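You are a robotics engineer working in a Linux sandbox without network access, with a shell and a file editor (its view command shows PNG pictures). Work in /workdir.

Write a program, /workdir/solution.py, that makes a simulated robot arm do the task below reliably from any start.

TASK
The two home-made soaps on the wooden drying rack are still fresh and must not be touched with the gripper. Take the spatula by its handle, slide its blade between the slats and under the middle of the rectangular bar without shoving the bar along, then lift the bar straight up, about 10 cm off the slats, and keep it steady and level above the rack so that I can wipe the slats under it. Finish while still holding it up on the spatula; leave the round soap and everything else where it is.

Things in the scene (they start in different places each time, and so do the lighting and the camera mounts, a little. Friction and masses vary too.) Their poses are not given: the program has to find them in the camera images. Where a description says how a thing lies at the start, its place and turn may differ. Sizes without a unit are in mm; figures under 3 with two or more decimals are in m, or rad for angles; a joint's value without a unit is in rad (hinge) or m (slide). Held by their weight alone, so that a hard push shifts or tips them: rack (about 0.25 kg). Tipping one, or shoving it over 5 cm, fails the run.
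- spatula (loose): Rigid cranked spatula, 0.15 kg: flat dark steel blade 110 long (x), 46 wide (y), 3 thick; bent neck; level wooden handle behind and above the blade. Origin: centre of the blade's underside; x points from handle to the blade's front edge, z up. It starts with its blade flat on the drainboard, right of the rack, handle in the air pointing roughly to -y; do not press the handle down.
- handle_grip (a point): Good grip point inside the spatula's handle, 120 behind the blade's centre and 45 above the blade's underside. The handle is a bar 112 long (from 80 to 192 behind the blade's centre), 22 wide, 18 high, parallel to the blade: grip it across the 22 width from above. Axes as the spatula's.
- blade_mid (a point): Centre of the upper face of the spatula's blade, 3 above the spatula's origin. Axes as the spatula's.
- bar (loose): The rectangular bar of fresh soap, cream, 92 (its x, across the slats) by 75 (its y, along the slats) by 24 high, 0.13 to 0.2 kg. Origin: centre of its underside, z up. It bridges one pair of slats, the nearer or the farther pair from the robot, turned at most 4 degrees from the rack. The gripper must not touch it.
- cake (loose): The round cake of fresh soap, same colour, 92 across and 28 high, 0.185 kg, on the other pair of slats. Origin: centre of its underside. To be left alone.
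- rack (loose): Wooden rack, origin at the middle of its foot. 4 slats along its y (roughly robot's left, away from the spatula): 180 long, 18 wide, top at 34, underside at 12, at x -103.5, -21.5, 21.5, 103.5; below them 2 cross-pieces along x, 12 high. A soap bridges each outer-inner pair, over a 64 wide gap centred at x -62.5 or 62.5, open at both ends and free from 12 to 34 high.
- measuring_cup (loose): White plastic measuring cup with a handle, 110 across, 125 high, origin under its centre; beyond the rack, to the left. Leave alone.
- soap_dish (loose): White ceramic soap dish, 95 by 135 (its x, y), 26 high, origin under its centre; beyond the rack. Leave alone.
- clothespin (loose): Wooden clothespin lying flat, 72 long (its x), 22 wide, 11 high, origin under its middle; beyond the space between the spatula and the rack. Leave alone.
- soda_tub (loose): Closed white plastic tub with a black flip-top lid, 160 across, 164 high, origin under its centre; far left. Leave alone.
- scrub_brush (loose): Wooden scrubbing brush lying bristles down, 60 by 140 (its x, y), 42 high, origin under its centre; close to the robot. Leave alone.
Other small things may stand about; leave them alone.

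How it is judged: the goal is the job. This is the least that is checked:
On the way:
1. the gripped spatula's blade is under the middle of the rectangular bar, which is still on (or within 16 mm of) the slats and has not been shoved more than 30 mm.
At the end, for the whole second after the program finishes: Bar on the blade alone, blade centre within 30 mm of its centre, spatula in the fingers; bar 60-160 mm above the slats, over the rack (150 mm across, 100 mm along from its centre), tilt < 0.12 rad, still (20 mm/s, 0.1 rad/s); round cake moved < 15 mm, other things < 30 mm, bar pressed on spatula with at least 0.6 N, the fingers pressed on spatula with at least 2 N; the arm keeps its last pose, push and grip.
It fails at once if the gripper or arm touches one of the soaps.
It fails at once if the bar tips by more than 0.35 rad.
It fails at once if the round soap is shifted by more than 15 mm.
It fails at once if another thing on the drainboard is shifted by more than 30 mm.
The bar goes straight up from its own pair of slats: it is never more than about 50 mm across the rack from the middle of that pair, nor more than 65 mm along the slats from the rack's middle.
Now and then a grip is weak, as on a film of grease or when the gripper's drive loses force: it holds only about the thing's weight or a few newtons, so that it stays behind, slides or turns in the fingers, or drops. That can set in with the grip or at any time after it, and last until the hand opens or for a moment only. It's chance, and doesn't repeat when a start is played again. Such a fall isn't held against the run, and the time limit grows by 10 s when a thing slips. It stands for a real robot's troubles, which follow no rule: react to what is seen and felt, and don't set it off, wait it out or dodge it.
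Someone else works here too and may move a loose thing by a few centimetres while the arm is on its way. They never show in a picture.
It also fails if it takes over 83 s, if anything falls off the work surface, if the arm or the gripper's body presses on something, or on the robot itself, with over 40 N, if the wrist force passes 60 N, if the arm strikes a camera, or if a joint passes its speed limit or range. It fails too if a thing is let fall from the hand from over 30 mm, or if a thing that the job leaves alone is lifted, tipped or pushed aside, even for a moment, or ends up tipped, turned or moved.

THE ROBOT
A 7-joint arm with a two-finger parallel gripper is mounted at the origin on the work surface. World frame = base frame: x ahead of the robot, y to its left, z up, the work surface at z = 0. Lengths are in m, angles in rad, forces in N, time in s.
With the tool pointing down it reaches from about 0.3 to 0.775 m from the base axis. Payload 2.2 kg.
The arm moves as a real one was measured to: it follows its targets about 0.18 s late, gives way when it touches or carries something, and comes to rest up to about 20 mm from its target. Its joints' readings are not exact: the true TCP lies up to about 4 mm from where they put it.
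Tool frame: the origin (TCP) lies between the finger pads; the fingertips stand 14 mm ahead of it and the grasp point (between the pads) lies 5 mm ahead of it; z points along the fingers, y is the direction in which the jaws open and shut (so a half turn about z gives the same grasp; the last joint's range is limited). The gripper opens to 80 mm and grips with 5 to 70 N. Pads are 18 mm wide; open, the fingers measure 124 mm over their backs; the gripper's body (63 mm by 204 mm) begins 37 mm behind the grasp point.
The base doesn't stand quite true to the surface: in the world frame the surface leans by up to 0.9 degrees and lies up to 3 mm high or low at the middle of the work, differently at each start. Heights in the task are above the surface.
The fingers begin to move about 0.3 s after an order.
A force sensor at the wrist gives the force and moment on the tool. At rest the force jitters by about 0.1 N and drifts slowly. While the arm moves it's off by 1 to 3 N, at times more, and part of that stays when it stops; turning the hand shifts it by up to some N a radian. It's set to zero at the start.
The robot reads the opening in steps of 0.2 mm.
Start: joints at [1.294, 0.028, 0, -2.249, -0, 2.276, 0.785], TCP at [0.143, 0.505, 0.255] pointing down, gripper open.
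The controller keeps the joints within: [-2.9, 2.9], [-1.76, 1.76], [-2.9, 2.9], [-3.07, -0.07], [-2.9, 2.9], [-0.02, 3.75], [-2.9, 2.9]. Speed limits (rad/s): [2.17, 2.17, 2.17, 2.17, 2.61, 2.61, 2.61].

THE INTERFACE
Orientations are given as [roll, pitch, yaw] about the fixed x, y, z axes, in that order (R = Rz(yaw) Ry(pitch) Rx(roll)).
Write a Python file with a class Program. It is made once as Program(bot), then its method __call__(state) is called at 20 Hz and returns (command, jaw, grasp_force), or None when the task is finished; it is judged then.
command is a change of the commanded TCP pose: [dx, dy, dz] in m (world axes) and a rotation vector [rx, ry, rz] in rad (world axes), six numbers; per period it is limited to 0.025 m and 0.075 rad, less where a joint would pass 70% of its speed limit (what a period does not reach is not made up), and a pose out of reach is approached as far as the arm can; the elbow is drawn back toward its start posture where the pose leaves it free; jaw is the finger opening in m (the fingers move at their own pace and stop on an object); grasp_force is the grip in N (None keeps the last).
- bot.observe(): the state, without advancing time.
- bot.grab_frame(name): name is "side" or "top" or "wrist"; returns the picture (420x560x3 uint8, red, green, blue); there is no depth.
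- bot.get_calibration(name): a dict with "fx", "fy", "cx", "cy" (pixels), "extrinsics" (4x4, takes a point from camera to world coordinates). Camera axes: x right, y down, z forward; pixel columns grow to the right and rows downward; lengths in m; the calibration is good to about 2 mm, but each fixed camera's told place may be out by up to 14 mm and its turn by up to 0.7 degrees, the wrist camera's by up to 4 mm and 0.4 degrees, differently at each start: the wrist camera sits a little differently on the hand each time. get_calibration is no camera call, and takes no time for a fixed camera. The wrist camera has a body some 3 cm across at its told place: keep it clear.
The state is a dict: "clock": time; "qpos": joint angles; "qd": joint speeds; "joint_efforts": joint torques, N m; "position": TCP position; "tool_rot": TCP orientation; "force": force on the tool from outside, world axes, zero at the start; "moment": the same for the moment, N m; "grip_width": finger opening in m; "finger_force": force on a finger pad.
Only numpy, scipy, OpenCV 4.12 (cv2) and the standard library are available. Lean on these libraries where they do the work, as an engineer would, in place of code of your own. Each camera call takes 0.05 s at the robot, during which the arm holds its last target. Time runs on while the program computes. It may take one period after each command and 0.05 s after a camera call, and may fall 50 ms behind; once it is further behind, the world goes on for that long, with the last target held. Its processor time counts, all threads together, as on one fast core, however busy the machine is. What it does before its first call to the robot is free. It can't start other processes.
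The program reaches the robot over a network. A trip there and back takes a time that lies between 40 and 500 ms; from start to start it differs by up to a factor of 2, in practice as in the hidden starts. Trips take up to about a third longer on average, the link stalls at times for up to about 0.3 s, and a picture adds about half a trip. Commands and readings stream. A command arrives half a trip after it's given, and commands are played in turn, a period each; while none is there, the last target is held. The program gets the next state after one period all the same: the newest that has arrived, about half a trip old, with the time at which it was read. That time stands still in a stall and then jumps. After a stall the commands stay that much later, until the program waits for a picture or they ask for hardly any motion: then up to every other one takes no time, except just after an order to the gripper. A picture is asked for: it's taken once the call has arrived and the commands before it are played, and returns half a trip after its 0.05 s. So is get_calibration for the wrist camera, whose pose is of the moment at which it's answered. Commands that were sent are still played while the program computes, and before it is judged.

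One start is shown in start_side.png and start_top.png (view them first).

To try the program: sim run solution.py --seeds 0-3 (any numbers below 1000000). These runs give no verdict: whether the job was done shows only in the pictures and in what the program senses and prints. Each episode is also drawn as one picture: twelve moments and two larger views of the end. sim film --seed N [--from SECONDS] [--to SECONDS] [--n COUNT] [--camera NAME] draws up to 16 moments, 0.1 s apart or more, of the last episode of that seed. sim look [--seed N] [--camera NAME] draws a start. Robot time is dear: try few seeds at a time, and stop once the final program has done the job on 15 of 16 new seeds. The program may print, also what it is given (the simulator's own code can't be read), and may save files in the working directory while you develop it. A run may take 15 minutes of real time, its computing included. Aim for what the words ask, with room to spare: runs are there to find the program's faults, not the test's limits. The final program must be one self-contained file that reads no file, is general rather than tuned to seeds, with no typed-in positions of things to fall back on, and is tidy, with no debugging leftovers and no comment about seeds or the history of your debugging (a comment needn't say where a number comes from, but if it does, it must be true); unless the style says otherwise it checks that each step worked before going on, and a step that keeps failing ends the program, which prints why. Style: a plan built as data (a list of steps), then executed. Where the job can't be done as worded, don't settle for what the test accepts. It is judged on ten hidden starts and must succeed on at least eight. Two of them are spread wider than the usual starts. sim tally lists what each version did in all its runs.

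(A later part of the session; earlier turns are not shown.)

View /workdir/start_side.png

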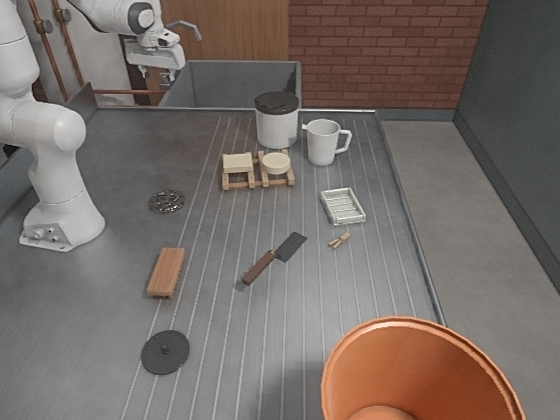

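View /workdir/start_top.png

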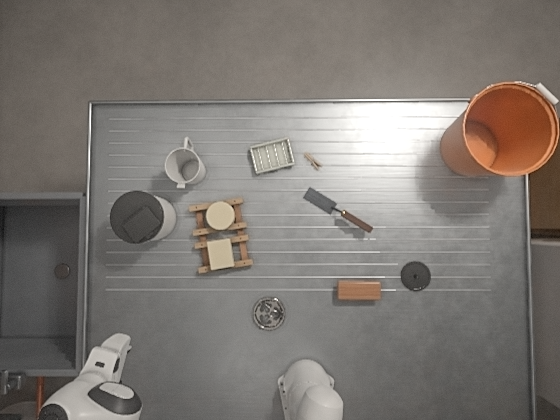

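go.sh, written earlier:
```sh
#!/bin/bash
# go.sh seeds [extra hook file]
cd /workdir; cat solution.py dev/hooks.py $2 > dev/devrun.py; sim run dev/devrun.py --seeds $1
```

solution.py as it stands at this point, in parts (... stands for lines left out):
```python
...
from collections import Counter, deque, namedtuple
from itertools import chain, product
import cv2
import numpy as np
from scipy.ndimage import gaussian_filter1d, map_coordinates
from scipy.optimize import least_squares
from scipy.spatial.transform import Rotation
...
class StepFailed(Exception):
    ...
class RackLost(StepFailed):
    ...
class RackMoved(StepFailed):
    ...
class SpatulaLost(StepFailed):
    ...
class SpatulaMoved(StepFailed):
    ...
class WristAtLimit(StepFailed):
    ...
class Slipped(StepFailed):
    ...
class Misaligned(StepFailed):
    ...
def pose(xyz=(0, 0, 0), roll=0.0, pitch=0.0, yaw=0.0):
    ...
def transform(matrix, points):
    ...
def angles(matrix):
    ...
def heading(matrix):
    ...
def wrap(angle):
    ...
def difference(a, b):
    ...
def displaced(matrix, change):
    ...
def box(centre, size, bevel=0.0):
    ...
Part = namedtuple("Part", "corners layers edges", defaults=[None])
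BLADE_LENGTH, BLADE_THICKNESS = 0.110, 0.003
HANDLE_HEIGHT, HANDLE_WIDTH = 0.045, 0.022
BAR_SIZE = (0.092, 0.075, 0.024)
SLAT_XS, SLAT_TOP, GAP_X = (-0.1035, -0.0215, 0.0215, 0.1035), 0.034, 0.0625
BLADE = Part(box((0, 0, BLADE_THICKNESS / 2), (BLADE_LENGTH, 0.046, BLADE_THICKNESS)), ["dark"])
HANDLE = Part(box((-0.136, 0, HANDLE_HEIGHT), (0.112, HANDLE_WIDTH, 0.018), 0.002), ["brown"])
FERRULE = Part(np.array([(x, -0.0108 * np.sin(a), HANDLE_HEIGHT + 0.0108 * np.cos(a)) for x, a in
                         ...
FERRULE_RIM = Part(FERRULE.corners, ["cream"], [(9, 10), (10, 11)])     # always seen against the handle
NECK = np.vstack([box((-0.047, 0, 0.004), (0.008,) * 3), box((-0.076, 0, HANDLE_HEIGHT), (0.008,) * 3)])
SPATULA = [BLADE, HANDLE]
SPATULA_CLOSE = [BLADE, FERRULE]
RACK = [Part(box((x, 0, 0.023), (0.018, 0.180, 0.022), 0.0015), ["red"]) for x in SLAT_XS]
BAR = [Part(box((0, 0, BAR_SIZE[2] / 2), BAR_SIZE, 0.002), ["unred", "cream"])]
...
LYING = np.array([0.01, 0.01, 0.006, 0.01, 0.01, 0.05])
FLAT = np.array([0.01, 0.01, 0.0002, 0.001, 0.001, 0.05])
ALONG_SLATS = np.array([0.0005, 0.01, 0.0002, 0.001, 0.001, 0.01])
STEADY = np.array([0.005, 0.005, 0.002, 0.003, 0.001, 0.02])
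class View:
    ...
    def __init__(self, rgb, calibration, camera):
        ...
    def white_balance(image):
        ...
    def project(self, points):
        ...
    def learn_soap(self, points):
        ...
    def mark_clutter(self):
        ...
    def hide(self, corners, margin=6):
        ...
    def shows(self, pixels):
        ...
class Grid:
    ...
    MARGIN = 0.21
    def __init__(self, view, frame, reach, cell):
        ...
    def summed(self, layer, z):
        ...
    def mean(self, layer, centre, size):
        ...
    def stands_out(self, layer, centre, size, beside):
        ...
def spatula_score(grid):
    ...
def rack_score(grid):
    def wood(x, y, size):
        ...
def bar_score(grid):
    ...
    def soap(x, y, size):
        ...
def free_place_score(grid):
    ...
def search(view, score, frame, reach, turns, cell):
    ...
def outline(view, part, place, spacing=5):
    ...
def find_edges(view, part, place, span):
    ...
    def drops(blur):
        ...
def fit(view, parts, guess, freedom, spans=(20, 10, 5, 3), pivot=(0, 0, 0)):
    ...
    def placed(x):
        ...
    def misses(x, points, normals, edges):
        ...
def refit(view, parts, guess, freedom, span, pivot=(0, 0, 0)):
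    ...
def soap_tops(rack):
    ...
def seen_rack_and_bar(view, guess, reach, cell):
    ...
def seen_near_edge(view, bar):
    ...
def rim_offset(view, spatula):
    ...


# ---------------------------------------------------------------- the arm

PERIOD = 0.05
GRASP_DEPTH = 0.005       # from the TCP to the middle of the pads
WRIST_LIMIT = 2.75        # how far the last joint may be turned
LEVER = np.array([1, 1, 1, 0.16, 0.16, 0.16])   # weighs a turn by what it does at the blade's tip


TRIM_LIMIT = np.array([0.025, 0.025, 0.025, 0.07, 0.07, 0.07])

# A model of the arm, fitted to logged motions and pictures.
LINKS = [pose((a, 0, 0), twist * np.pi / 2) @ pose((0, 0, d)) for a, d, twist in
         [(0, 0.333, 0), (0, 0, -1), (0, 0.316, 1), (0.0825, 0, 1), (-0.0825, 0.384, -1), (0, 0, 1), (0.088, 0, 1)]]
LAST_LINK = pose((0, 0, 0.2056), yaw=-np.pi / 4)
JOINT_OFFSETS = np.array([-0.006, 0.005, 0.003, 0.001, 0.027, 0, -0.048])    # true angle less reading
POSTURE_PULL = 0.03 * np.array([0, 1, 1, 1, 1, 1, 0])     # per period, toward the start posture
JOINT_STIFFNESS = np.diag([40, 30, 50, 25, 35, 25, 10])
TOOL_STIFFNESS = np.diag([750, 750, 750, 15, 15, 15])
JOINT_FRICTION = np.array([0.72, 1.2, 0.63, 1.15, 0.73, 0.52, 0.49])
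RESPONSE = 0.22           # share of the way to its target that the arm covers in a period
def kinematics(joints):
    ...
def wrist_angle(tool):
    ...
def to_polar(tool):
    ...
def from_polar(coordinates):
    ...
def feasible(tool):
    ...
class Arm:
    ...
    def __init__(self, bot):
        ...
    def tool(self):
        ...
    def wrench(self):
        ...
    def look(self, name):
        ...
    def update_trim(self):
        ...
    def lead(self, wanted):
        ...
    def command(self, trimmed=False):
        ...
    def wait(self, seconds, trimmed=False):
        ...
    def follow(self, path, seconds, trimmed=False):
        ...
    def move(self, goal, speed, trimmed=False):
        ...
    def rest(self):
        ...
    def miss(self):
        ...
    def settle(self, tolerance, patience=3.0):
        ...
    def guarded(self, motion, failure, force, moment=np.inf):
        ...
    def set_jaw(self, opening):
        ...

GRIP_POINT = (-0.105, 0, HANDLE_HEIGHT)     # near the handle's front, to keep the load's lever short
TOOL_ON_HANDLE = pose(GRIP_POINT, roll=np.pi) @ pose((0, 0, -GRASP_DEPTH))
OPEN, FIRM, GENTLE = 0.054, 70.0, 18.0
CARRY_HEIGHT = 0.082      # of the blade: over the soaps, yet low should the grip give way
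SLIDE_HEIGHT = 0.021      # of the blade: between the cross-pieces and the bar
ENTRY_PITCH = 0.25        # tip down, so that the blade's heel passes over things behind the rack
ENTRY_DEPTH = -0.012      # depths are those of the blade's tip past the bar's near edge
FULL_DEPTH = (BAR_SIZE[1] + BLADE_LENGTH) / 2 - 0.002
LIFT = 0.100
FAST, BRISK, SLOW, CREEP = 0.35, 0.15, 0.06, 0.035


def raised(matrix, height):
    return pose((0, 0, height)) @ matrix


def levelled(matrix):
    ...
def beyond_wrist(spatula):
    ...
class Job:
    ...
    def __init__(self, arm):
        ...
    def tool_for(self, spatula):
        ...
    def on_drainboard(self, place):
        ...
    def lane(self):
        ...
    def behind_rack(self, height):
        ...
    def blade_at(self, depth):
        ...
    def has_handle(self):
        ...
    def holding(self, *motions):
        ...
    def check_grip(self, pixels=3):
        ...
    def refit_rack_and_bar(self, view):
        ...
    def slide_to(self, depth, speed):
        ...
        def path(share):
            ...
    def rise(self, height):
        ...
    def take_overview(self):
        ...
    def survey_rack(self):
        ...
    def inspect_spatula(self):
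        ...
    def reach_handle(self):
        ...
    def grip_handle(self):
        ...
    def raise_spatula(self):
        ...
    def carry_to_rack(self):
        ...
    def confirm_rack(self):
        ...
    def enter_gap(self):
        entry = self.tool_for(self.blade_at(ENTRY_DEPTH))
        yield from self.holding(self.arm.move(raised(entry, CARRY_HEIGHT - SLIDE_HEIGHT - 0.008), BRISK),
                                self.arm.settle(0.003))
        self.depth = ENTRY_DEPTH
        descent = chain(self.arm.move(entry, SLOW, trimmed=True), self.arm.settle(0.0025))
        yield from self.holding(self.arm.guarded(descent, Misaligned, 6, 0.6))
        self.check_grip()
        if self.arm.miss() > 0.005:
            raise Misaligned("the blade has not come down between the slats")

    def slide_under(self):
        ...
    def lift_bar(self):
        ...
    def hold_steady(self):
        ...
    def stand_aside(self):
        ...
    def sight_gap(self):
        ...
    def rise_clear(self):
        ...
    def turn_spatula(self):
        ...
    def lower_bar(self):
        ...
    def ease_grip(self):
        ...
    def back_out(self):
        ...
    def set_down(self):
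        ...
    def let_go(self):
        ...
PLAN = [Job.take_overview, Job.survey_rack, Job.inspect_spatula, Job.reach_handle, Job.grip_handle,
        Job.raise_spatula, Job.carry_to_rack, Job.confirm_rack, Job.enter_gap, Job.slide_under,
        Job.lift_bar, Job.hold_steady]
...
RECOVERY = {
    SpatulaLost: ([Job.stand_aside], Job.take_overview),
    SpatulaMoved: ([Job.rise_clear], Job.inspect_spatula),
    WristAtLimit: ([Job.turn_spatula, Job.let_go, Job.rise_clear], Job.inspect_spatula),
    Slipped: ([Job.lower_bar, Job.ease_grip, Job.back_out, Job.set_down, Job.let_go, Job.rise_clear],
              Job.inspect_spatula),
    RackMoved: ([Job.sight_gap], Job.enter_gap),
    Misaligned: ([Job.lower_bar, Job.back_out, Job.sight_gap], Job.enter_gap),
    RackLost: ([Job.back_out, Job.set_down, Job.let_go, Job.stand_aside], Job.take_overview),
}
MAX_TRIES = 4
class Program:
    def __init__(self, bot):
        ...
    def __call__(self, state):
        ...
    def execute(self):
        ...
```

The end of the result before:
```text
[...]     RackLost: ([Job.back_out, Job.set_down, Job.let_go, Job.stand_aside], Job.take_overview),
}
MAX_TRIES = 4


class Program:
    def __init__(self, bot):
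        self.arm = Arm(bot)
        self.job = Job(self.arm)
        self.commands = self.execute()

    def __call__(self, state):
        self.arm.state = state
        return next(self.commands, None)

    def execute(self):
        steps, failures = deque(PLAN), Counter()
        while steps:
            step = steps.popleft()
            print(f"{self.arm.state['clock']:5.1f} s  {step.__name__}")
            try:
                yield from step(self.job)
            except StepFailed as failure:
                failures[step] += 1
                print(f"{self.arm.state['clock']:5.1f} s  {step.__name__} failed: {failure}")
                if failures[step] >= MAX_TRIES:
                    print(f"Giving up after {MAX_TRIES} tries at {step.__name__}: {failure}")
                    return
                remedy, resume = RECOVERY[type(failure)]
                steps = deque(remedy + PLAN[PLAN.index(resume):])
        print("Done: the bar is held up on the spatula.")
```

```bash
cd /workdir && cp solution.py keep/solution_before_tidy.py && python3 - <<'E'
s=open('solution.py').read()
def rep(a,b):
    global s
    assert s.count(a)==1,(a,s.count(a))
    s=s.replace(a,b)
rep("blade's tip\n\n\nTRIM_LIMIT","blade's tip\nTRIM_LIMIT")
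rep("descent = chain(self.arm.move(entry, SLOW, trimmed=True)","descent = chain(self.arm.move(entry, CREEP, trimmed=True)")
rep("LIFT = 0.100\n","LIFT = 0.103              # allows for the blade's sag under the bar\n")
open('solution.py','w').write(s)
E
awk 'length>120{print FILENAME":"NR": "length}' solution.py; python3 -m pyflakes solution.py 2>&1 | head; python3 - <<'E'
import ast,re,collections
s=open('/workdir/solution.py').read()
t=ast.parse(s)
names=set()
for n in ast.walk(t):
    if isinstance(n,(ast.FunctionDef,ast.ClassDef)): names.add(n.name)
    if isinstance(n,ast.Name) and isinstance(n.ctx,ast.Store): names.add(n.id)
    if isinstance(n,ast.Attribute) and isinstance(n.ctx,ast.Store): names.add(n.attr)
    if isinstance(n,ast.arg): names.add(n.arg)
print([n for n in names if len(re.findall(r'\b'+n+r'\b',s))<2])
for l in ["wood","warm","shade","dark","red","yellow","brown","unred","cream","soap","clutter"]: print(l, s.count('"'+l+'"'))
E
cat dev/go.sh; nproc; sim tally | tail -30
```

```text
['Program', '__call__']
wood 4
warm 3
shade 4
dark 2
red 2
yellow 2
brown 2
unred 2
cream 3
soap 2
clutter 3
#!/bin/bash
# go.sh seeds [extra hook file]
cd /workdir; cat solution.py dev/hooks.py $2 > dev/devrun.py; sim run dev/devrun.py --seeds $1
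4
versions 1-2: 2 runs
version 3, dev/devrun.py: 2 runs, on seeds 0-1; peak wrist force 3 N, highest fall 0 mm, largest shift of a thing to be left alone 0 mm
version 4, dev/devrun.py: 1 runs, on seeds 2; peak wrist force 1 N, highest fall 0 mm, largest shift of a thing to be left alone 0 mm
version 5, dev/devrun.py: 4 runs, on seeds 0-3; peak wrist force 4 N, highest fall 7 mm, largest shift of a thing to be left alone 0 mm
version 6, dev/devrun.py: 4 runs, on seeds 4-7; peak wrist force 4 N, highest fall 0 mm, largest shift of a thing to be left alone 0 mm
version 7, dev/w_21.py: 1 runs, on seeds 21; peak wrist force 2 N, highest fall 0 mm, largest shift of a thing to be left alone 0 mm
version 8, dev/w_20.py: 1 runs, on seeds 20; peak wrist force 3 N, highest fall 0 mm, largest shift of a thing to be left alone 0 mm
version 9, dev/w_19.py: 1 runs, on seeds 19; peak wrist force 4 N, highest fall 0 mm, largest shift of a thing to be left alone 0 mm
version 10, dev/w_11.py: 1 runs, on seeds 11; peak wrist force 3 N, highest fall 1 mm, largest shift of a thing to be left alone 0 mm
version 11, dev/w_8.py: 1 runs, on seeds 8; peak wrist force 4 N, highest fall 5 mm, largest shift of a thing to be left alone 0 mm
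version 12, dev/w_19.py: 1 runs, on seeds 19; peak wrist force 4 N, highest fall 0 mm, largest shift of a thing to be left alone 0 mm
version 13, dev/w_21.py: 1 runs, on seeds 21; peak wrist force 3 N, highest fall 0 mm, largest shift of a thing to be left alone 0 mm
version 14, dev/w_9.py: 1 runs, on seeds 9; peak wrist force 3 N, highest fall 28 mm, largest shift of a thing to be left alone 1 mm
The program as it stands hasn't run.
```

```bash
cd /workdir && time sim run solution.py --seeds 100-103 2>&1 | tail -120
```

```text
seed 100: ran (37.1 s, 0.87 s of it while the program computed)
  peaks (forces smoothed over 0.04 s; joint_speed as a share of its limit): {'wrist_N': 3.23, 'joint_speed': 0.4}
  printed:
      0.1 s  take_overview
      0.9 s  survey_rack
      3.7 s  inspect_spatula
      8.4 s  reach_handle
     14.4 s  grip_handle
     15.9 s  raise_spatula
     17.2 s  carry_to_rack
     20.5 s  confirm_rack
     20.9 s  enter_gap
     27.3 s  slide_under
     31.3 s  lift_bar
     34.3 s  hold_steady
    Done: the bar is held up on the spatula.
seed 101: ran (44.23 s, 0.98 s of it while the program computed)
  peaks (forces smoothed over 0.04 s; joint_speed as a share of its limit): {'wrist_N': 3.12, 'joint_speed': 0.43}
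  printed:
      0.2 s  take_overview
      1.1 s  survey_rack
      4.0 s  inspect_spatula
      9.9 s  reach_handle
     16.8 s  grip_handle
     18.5 s  raise_spatula
     19.9 s  carry_to_rack
     25.7 s  confirm_rack
     26.3 s  enter_gap
     33.8 s  slide_under
     38.0 s  lift_bar
     41.0 s  hold_steady
    Done: the bar is held up on the spatula.
seed 102: ran (52.2 s, 1.43 s of it while the program computed)
  peaks (forces smoothed over 0.04 s; joint_speed as a share of its limit): {'wrist_N': 8.54, 'joint_speed': 0.38}; upsets: ['spatula was moved 26 mm at 6.8 s']
  printed:
      0.1 s  take_overview
      1.1 s  survey_rack
      5.4 s  inspect_spatula
      9.1 s  reach_handle
     14.4 s  grip_handle
     16.0 s  raise_spatula
     17.4 s  carry_to_rack
     19.7 s  confirm_rack
     20.2 s  enter_gap
     26.3 s  enter_gap failed: the hand met resistance
     26.3 s  lower_bar
     27.8 s  back_out
     29.3 s  sight_gap
     32.6 s  sight_gap failed: the bar is not where it should be
     32.6 s  back_out
     34.5 s  set_down
     36.6 s  let_go
     38.0 s  stand_aside
     44.1 s  take_overview
     44.6 s  take_overview failed: no rectangular bar is to be seen on the rack
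     44.6 s  back_out
     44.6 s  set_down
     44.6 s  let_go
     45.0 s  stand_aside
     47.2 s  take_overview
     47.6 s  take_overview failed: no rectangular bar is to be seen on the rack
     47.6 s  back_out
     47.6 s  set_down
     47.6 s  let_go
     48.0 s  stand_aside
     48.8 s  take_overview
     49.2 s  take_overview failed: no rectangular bar is to be seen on the rack
     49.2 s  back_out
     49.2 s  set_down
     49.2 s  let_go
     49.6 s  stand_aside
     50.3 s  take_overview
     50.7 s  take_overview failed: no rectangular bar is to be seen on the rack
    Giving up after 4 tries at take_overview: no rectangular bar is to be seen on the rack
seed 103: ran (52.01 s, 1.3 s of it while the program computed)
  peaks (forces smoothed over 0.04 s; joint_speed as a share of its limit): {'wrist_N': 3.65, 'joint_speed': 0.41}; upsets: ['spatula was moved 18 mm at 5.5 s']
  printed:
      0.1 s  take_overview
      1.0 s  survey_rack
      3.5 s  inspect_spatula
      7.9 s  reach_handle
     14.1 s  grip_handle
     15.6 s  raise_spatula
     17.1 s  carry_to_rack
     17.2 s  carry_to_rack failed: the fingers have lost their hold
     17.2 s  lower_bar
     17.2 s  ease_grip
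     17.3 s  back_out
     17.3 s  set_down
     18.4 s  let_go
     19.8 s  rise_clear
     20.7 s  inspect_spatula
     22.7 s  reach_handle
     28.8 s  grip_handle
     30.3 s  raise_spatula
     31.7 s  carry_to_rack
     35.0 s  confirm_rack
     35.5 s  enter_gap
     41.5 s  slide_under
     45.9 s  lift_bar
     48.9 s  hold_steady
    Done: the bar is held up on the spatula.
seed 100 drawn, picture: /workdir/pics/film_25_100.png
seed 101 drawn, picture: /workdir/pics/film_25_101.png
seed 102 drawn, picture: /workdir/pics/film_25_102.png
seed 103 drawn, picture: /workdir/pics/film_25_103.png
4 run

real	1m49.793s
user	0m0.074s
sys	0m0.030s
```

View /workdir/pics/film_25_102.png

```bash
cd /workdir && cat dev/hooks.py dev/show.py dev/replay.py; ls keep data
```

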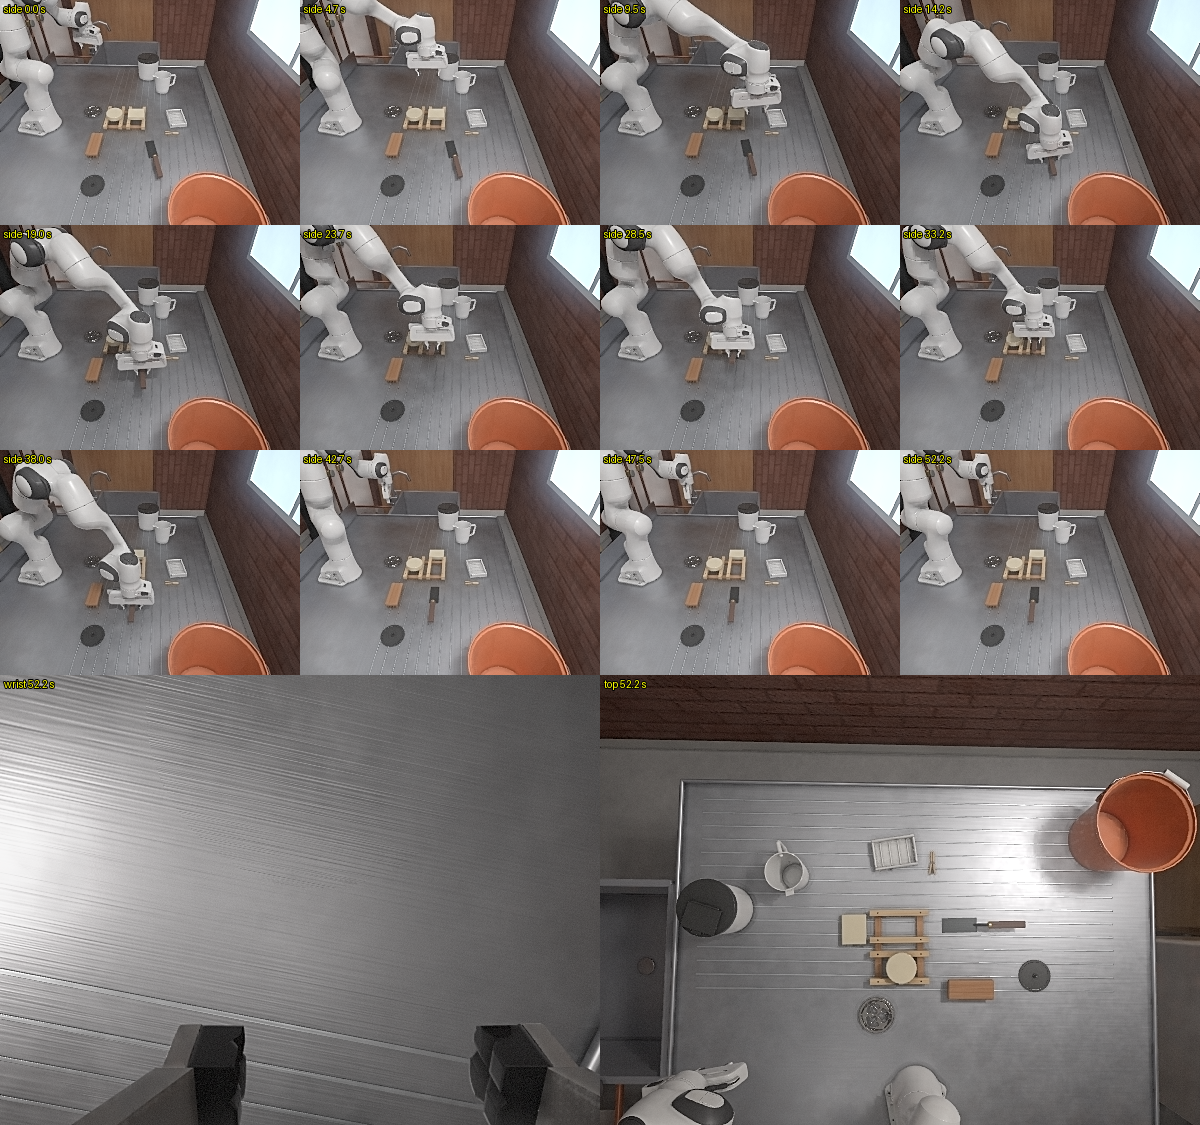

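```text

# ---- development hooks
import pickle as _pk, os as _os, time as _time, traceback as _tb
np.set_printoptions(precision=3,suppress=True,linewidth=200)
_REC={'frames':[],'log':[],'fits':[]}
_fit=fit
def fit(view,parts,guess,freedom,*a,**k):
    T,s=_fit(view,parts,guess,freedom,*a,**k)
    name='spat' if parts is SPATULA or parts is SPATULA_CLOSE else 'rack' if parts is RACK else 'bar' if parts is BAR else 'other'
    _REC['fits'].append((len(_REC['frames'])-1,name,guess,T,s,[p.corners for p in parts]))
    g=np.linalg.inv(_P.arm.tool)@T
    if VERB: print('      ',len(_REC['frames'])-1,name,(T[:3,3]*1e3).round(1),angles(T),'d',((T-guess)[:3,3]*1e3).round(1),'sup',np.round(s,2),*(('inhand',(g[:3,3]*1e3).round(1),wrap(angles(g)-[np.pi,0,0])) if name=='spat' and _P.arm.jaw<.01 else ()))
    return T,s
VERB=_os.path.exists('dev/verbose')
_look=Arm.look
def _l(self,name):
    bot=self.bot
    class B:
        def grab_frame(s,n): s.im=bot.grab_frame(n); return s.im
        def observe(s): return bot.observe()
    self.bot=b=B(); v=_look(self,name); self.bot=bot
    _REC['frames'].append((name,b.im,self.calibrations[name],v.camera,dict(self.state))); return v
Arm.look=_l
_Prog=Program
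class Program(_Prog):
    def __init__(s,bot):
        global _P; _P=s
        super().__init__(bot); print('lag',s.arm.lag,'mount',s.arm.mount[:3,3])
        s.name='data/run_%d.pkl'%(abs(s.arm.calibrations['top']['extrinsics'][0][3])*1e8%1e5); print(s.name)
    def __call__(s,st):
        try: r=super().__call__(st)
        except Exception: print(_tb.format_exc()); r=None
        if r is None and len(s.__dict__.setdefault('tail',[]))<28:
            s.tail.append(kinematics(st['qpos'])[1]@st['qd']); r=(np.zeros(6),s.arm.jaw,s.arm.grip_force)
            if len(s.tail)==28 and s.job.grip is not None:
                B=np.linalg.inv(s.job.rack)@s.arm.tool@s.job.grip; V=np.array(s.tail)
                print('END blade in rack',B[:3,3]*1e3,'tilt',angles(s.arm.tool@s.job.grip)[:2],'speed',np.linalg.norm(V[:,:3],axis=1).max().round(4),np.linalg.norm(V[:,3:],axis=1).max().round(3))
                E=[]
                for l in _REC['log']:
                    if l[5] is not None and l[4] is not None:
                        b=np.linalg.inv(s.job.lane())@kinematics(l[0]['qpos']+JOINT_OFFSETS)[0]@l[4]; t=transform(b,[(.055,0,0)])[0]
                        if t[2]<.036 and t[0]<.085: E.append((t[0],t[1],t[2]-max(t[0],0)*b[2,0]))
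                E=np.array(E)*1e3
                if len(E): print('IN GAP lateral max',np.abs(E[:,1]).max().round(1),'height at bar edge',E[E[:,0]>-2,2].min().round(1),E[E[:,0]>-2,2].max().round(1))
        if r is not None and 'tamper' in globals(): r=tamper(s,st,r)
        _REC['log'].append((dict(st),s.arm.target,s.arm.trim,s.arm.sent,s.job.grip,s.job.depth))
        if r is None or (st['clock']>81 and len(_REC['log'])%20==0) or len(_REC['frames'])!=getattr(s,'nf',0) and _os.path.exists('dev/often'):
            s.nf=len(_REC['frames']); _pk.dump(_REC,open(s.name,'wb'))
        return r
_mp=rim_offset
def rim_offset(v,sp):
    r=_mp(v,sp)
    if VERB: print('       marks',len(_REC['frames'])-1,r,'miss',round(_P.arm.miss()*1e3,1))
    return r
import sys,pickle; sys.path.insert(0,'.')
from solution import *
R=pickle.load(open(sys.argv[1],'rb')); idx=[int(a) for a in sys.argv[2:]] or range(len(R['frames'])); out=[]
for i in idx:
    n,im,c,cam,st=R['frames'][i]; v=View(im,c,cam); b=im[...,::-1].copy()
    for f,name,g,T,s,parts in R['fits']:
        if f==i:
            for p in parts: cv2.polylines(b,[cv2.convexHull((np.clip(v.project(transform(T,p)),-5e3,5e3)*16).astype(np.int32))],True,{'spat':(0,255,0),'rack':(255,0,0)}.get(name,(0,0,255)),1,cv2.LINE_AA,4)
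    cv2.putText(b,f"{i} t={st['clock']:.1f}",(5,20),0,.6,(0,255,255),2); out.append(b)
w=3 if len(out)<=9 else 4
while len(out)%w: out.append(out[0]*0)
cv2.imwrite('m.png',np.vstack([np.hstack(out[i:i+w]) for i in range(0,len(out),w)]))
from kin import *
np.set_printoptions(precision=3)
class A:
    def look(s,n): return s.v
for fn in sys.argv[1:]:
    R=pickle.load(open(fn,'rb')); print(fn); M=None; arm=A(); arm.tool=np.eye(4); job=Job(arm); spat=None; last=None
    for f,(n,im,c,cam,st) in enumerate(R['frames']):
        if n=='top':
            v=View(im,c,cam)
            if f==0: top=seen_rack_and_bar(v,pose((*cam[:2,3],0)),.4,.004)
            elif f>2:
                t=seen_rack_and_bar(v,top[0],.06,.004); m=np.linalg.inv(top[0])@t[0]; print('  TOP',m[:2,3]*1e3,round(heading(m),3),(np.linalg.inv(t[0])@t[1]-np.linalg.inv(top[0])@top[1])[1,3].round(4))
            continue
        told=pose(st['position'],*st['tool_rot'])
        if M is None: M=np.linalg.inv(told if '/a' in fn or 's0a' in fn else kinematics(st['qpos']+JOINT_OFFSETS)[0])@cam
        tool=arm.tool=kinematics(st['qpos']+JOINT_OFFSETS)[0]; v=arm.v=View(im,c,tool@M); C=v.camera@np.linalg.inv(cam);  fits={x[1]:x[3] for x in R['fits'] if x[0]==f}
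        for side in(-1,1): v.hide(transform(tool,box((0, side * (st["grip_width"] / 2 + 0.013), -0.008), (0.024, 0.028, 0.046))))
        def p(name,T,s,ref=None): print(' ',f,name,(T[:3,3]*1e3).round(1),angles(T),np.round(s,2),'' if ref is None else (difference(T,ref)*1e3).round(1))
        held=st['grip_width']<.03
        if not held and 'rack' in fits:
            job.rack,job.bar=seen_rack_and_bar(v,levelled(C@fits['rack']),.08,.002); p('rack',job.rack,1); p('bar',np.linalg.inv(job.rack)@job.bar,1)
        elif 'spat' in fits and tool[2,3]>.2:
            g=job.on_drainboard(C@fits['spat']); spat,s=fit(v,SPATULA,g,LYING); p('spat',spat,s,g)
        elif 'spat' in fits and not held:
            T,s=refit(v,SPATULA_CLOSE,spat,STEADY,16,GRIP_POINT); p('close',T,s,spat); spat=T
        elif 'spat' in fits and not last:
            T,s=refit(v,SPATULA_CLOSE,spat,STEADY*(1,1,1,3,1,2),30,GRIP_POINT); p('grip',T,s,spat); job.grip=np.linalg.inv(tool)@T; job.rim=rim_offset(v,T); print('     marks',job.rim,job.grip[:3,3]*1e3,wrap(angles(job.grip)-[np.pi,0,0]))
        elif held:
            m=rim_offset(v,tool@job.grip)-job.rim; print(' ',f,'marks',m)
            try: job.check_grip(9)
            except Slipped: continue
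            if 'rack' in fits:
                T,s=refit(v,RACK,job.rack,STEADY,24); p('rack',T,s,job.rack); g=T@np.linalg.inv(job.rack)@job.bar; job.rack=T
                B,s=refit(v,BAR,g,ALONG_SLATS,36); p('bar',B,s,g); job.bar=g; print('      blade in lane',(np.linalg.inv(job.lane())@tool@job.grip)[:3,3]*1e3,angles(np.linalg.inv(job.lane())@tool@job.grip))
            elif 'bar' in fits:
                g=tool@job.grip@pose((0,0,.003),yaw=heading(job.bar)-heading(job.lane())); B,s=refit(v,BAR,g,ALONG_SLATS,36); p('load',B,s,g)
        last=held
data:
j.pkl
probe0.pkl
run_1192.pkl
run_21453.pkl
run_2718.pkl
run_29384.pkl
run_31714.pkl
run_55320.pkl
run_55924.pkl
run_56798.pkl
run_584802.pkl
run_70231.pkl
run_7469.pkl
run_88587.pkl
run_92485.pkl
run_97357.pkl
s0a.pkl

keep:
a1.pkl
a2.pkl
a3.pkl
b4.pkl
b5.pkl
b6.pkl
b7.pkl
c11.pkl
c19.pkl
c20.pkl
c21.pkl
d21.pkl
d8.pkl
solution_before_tidy.py
```

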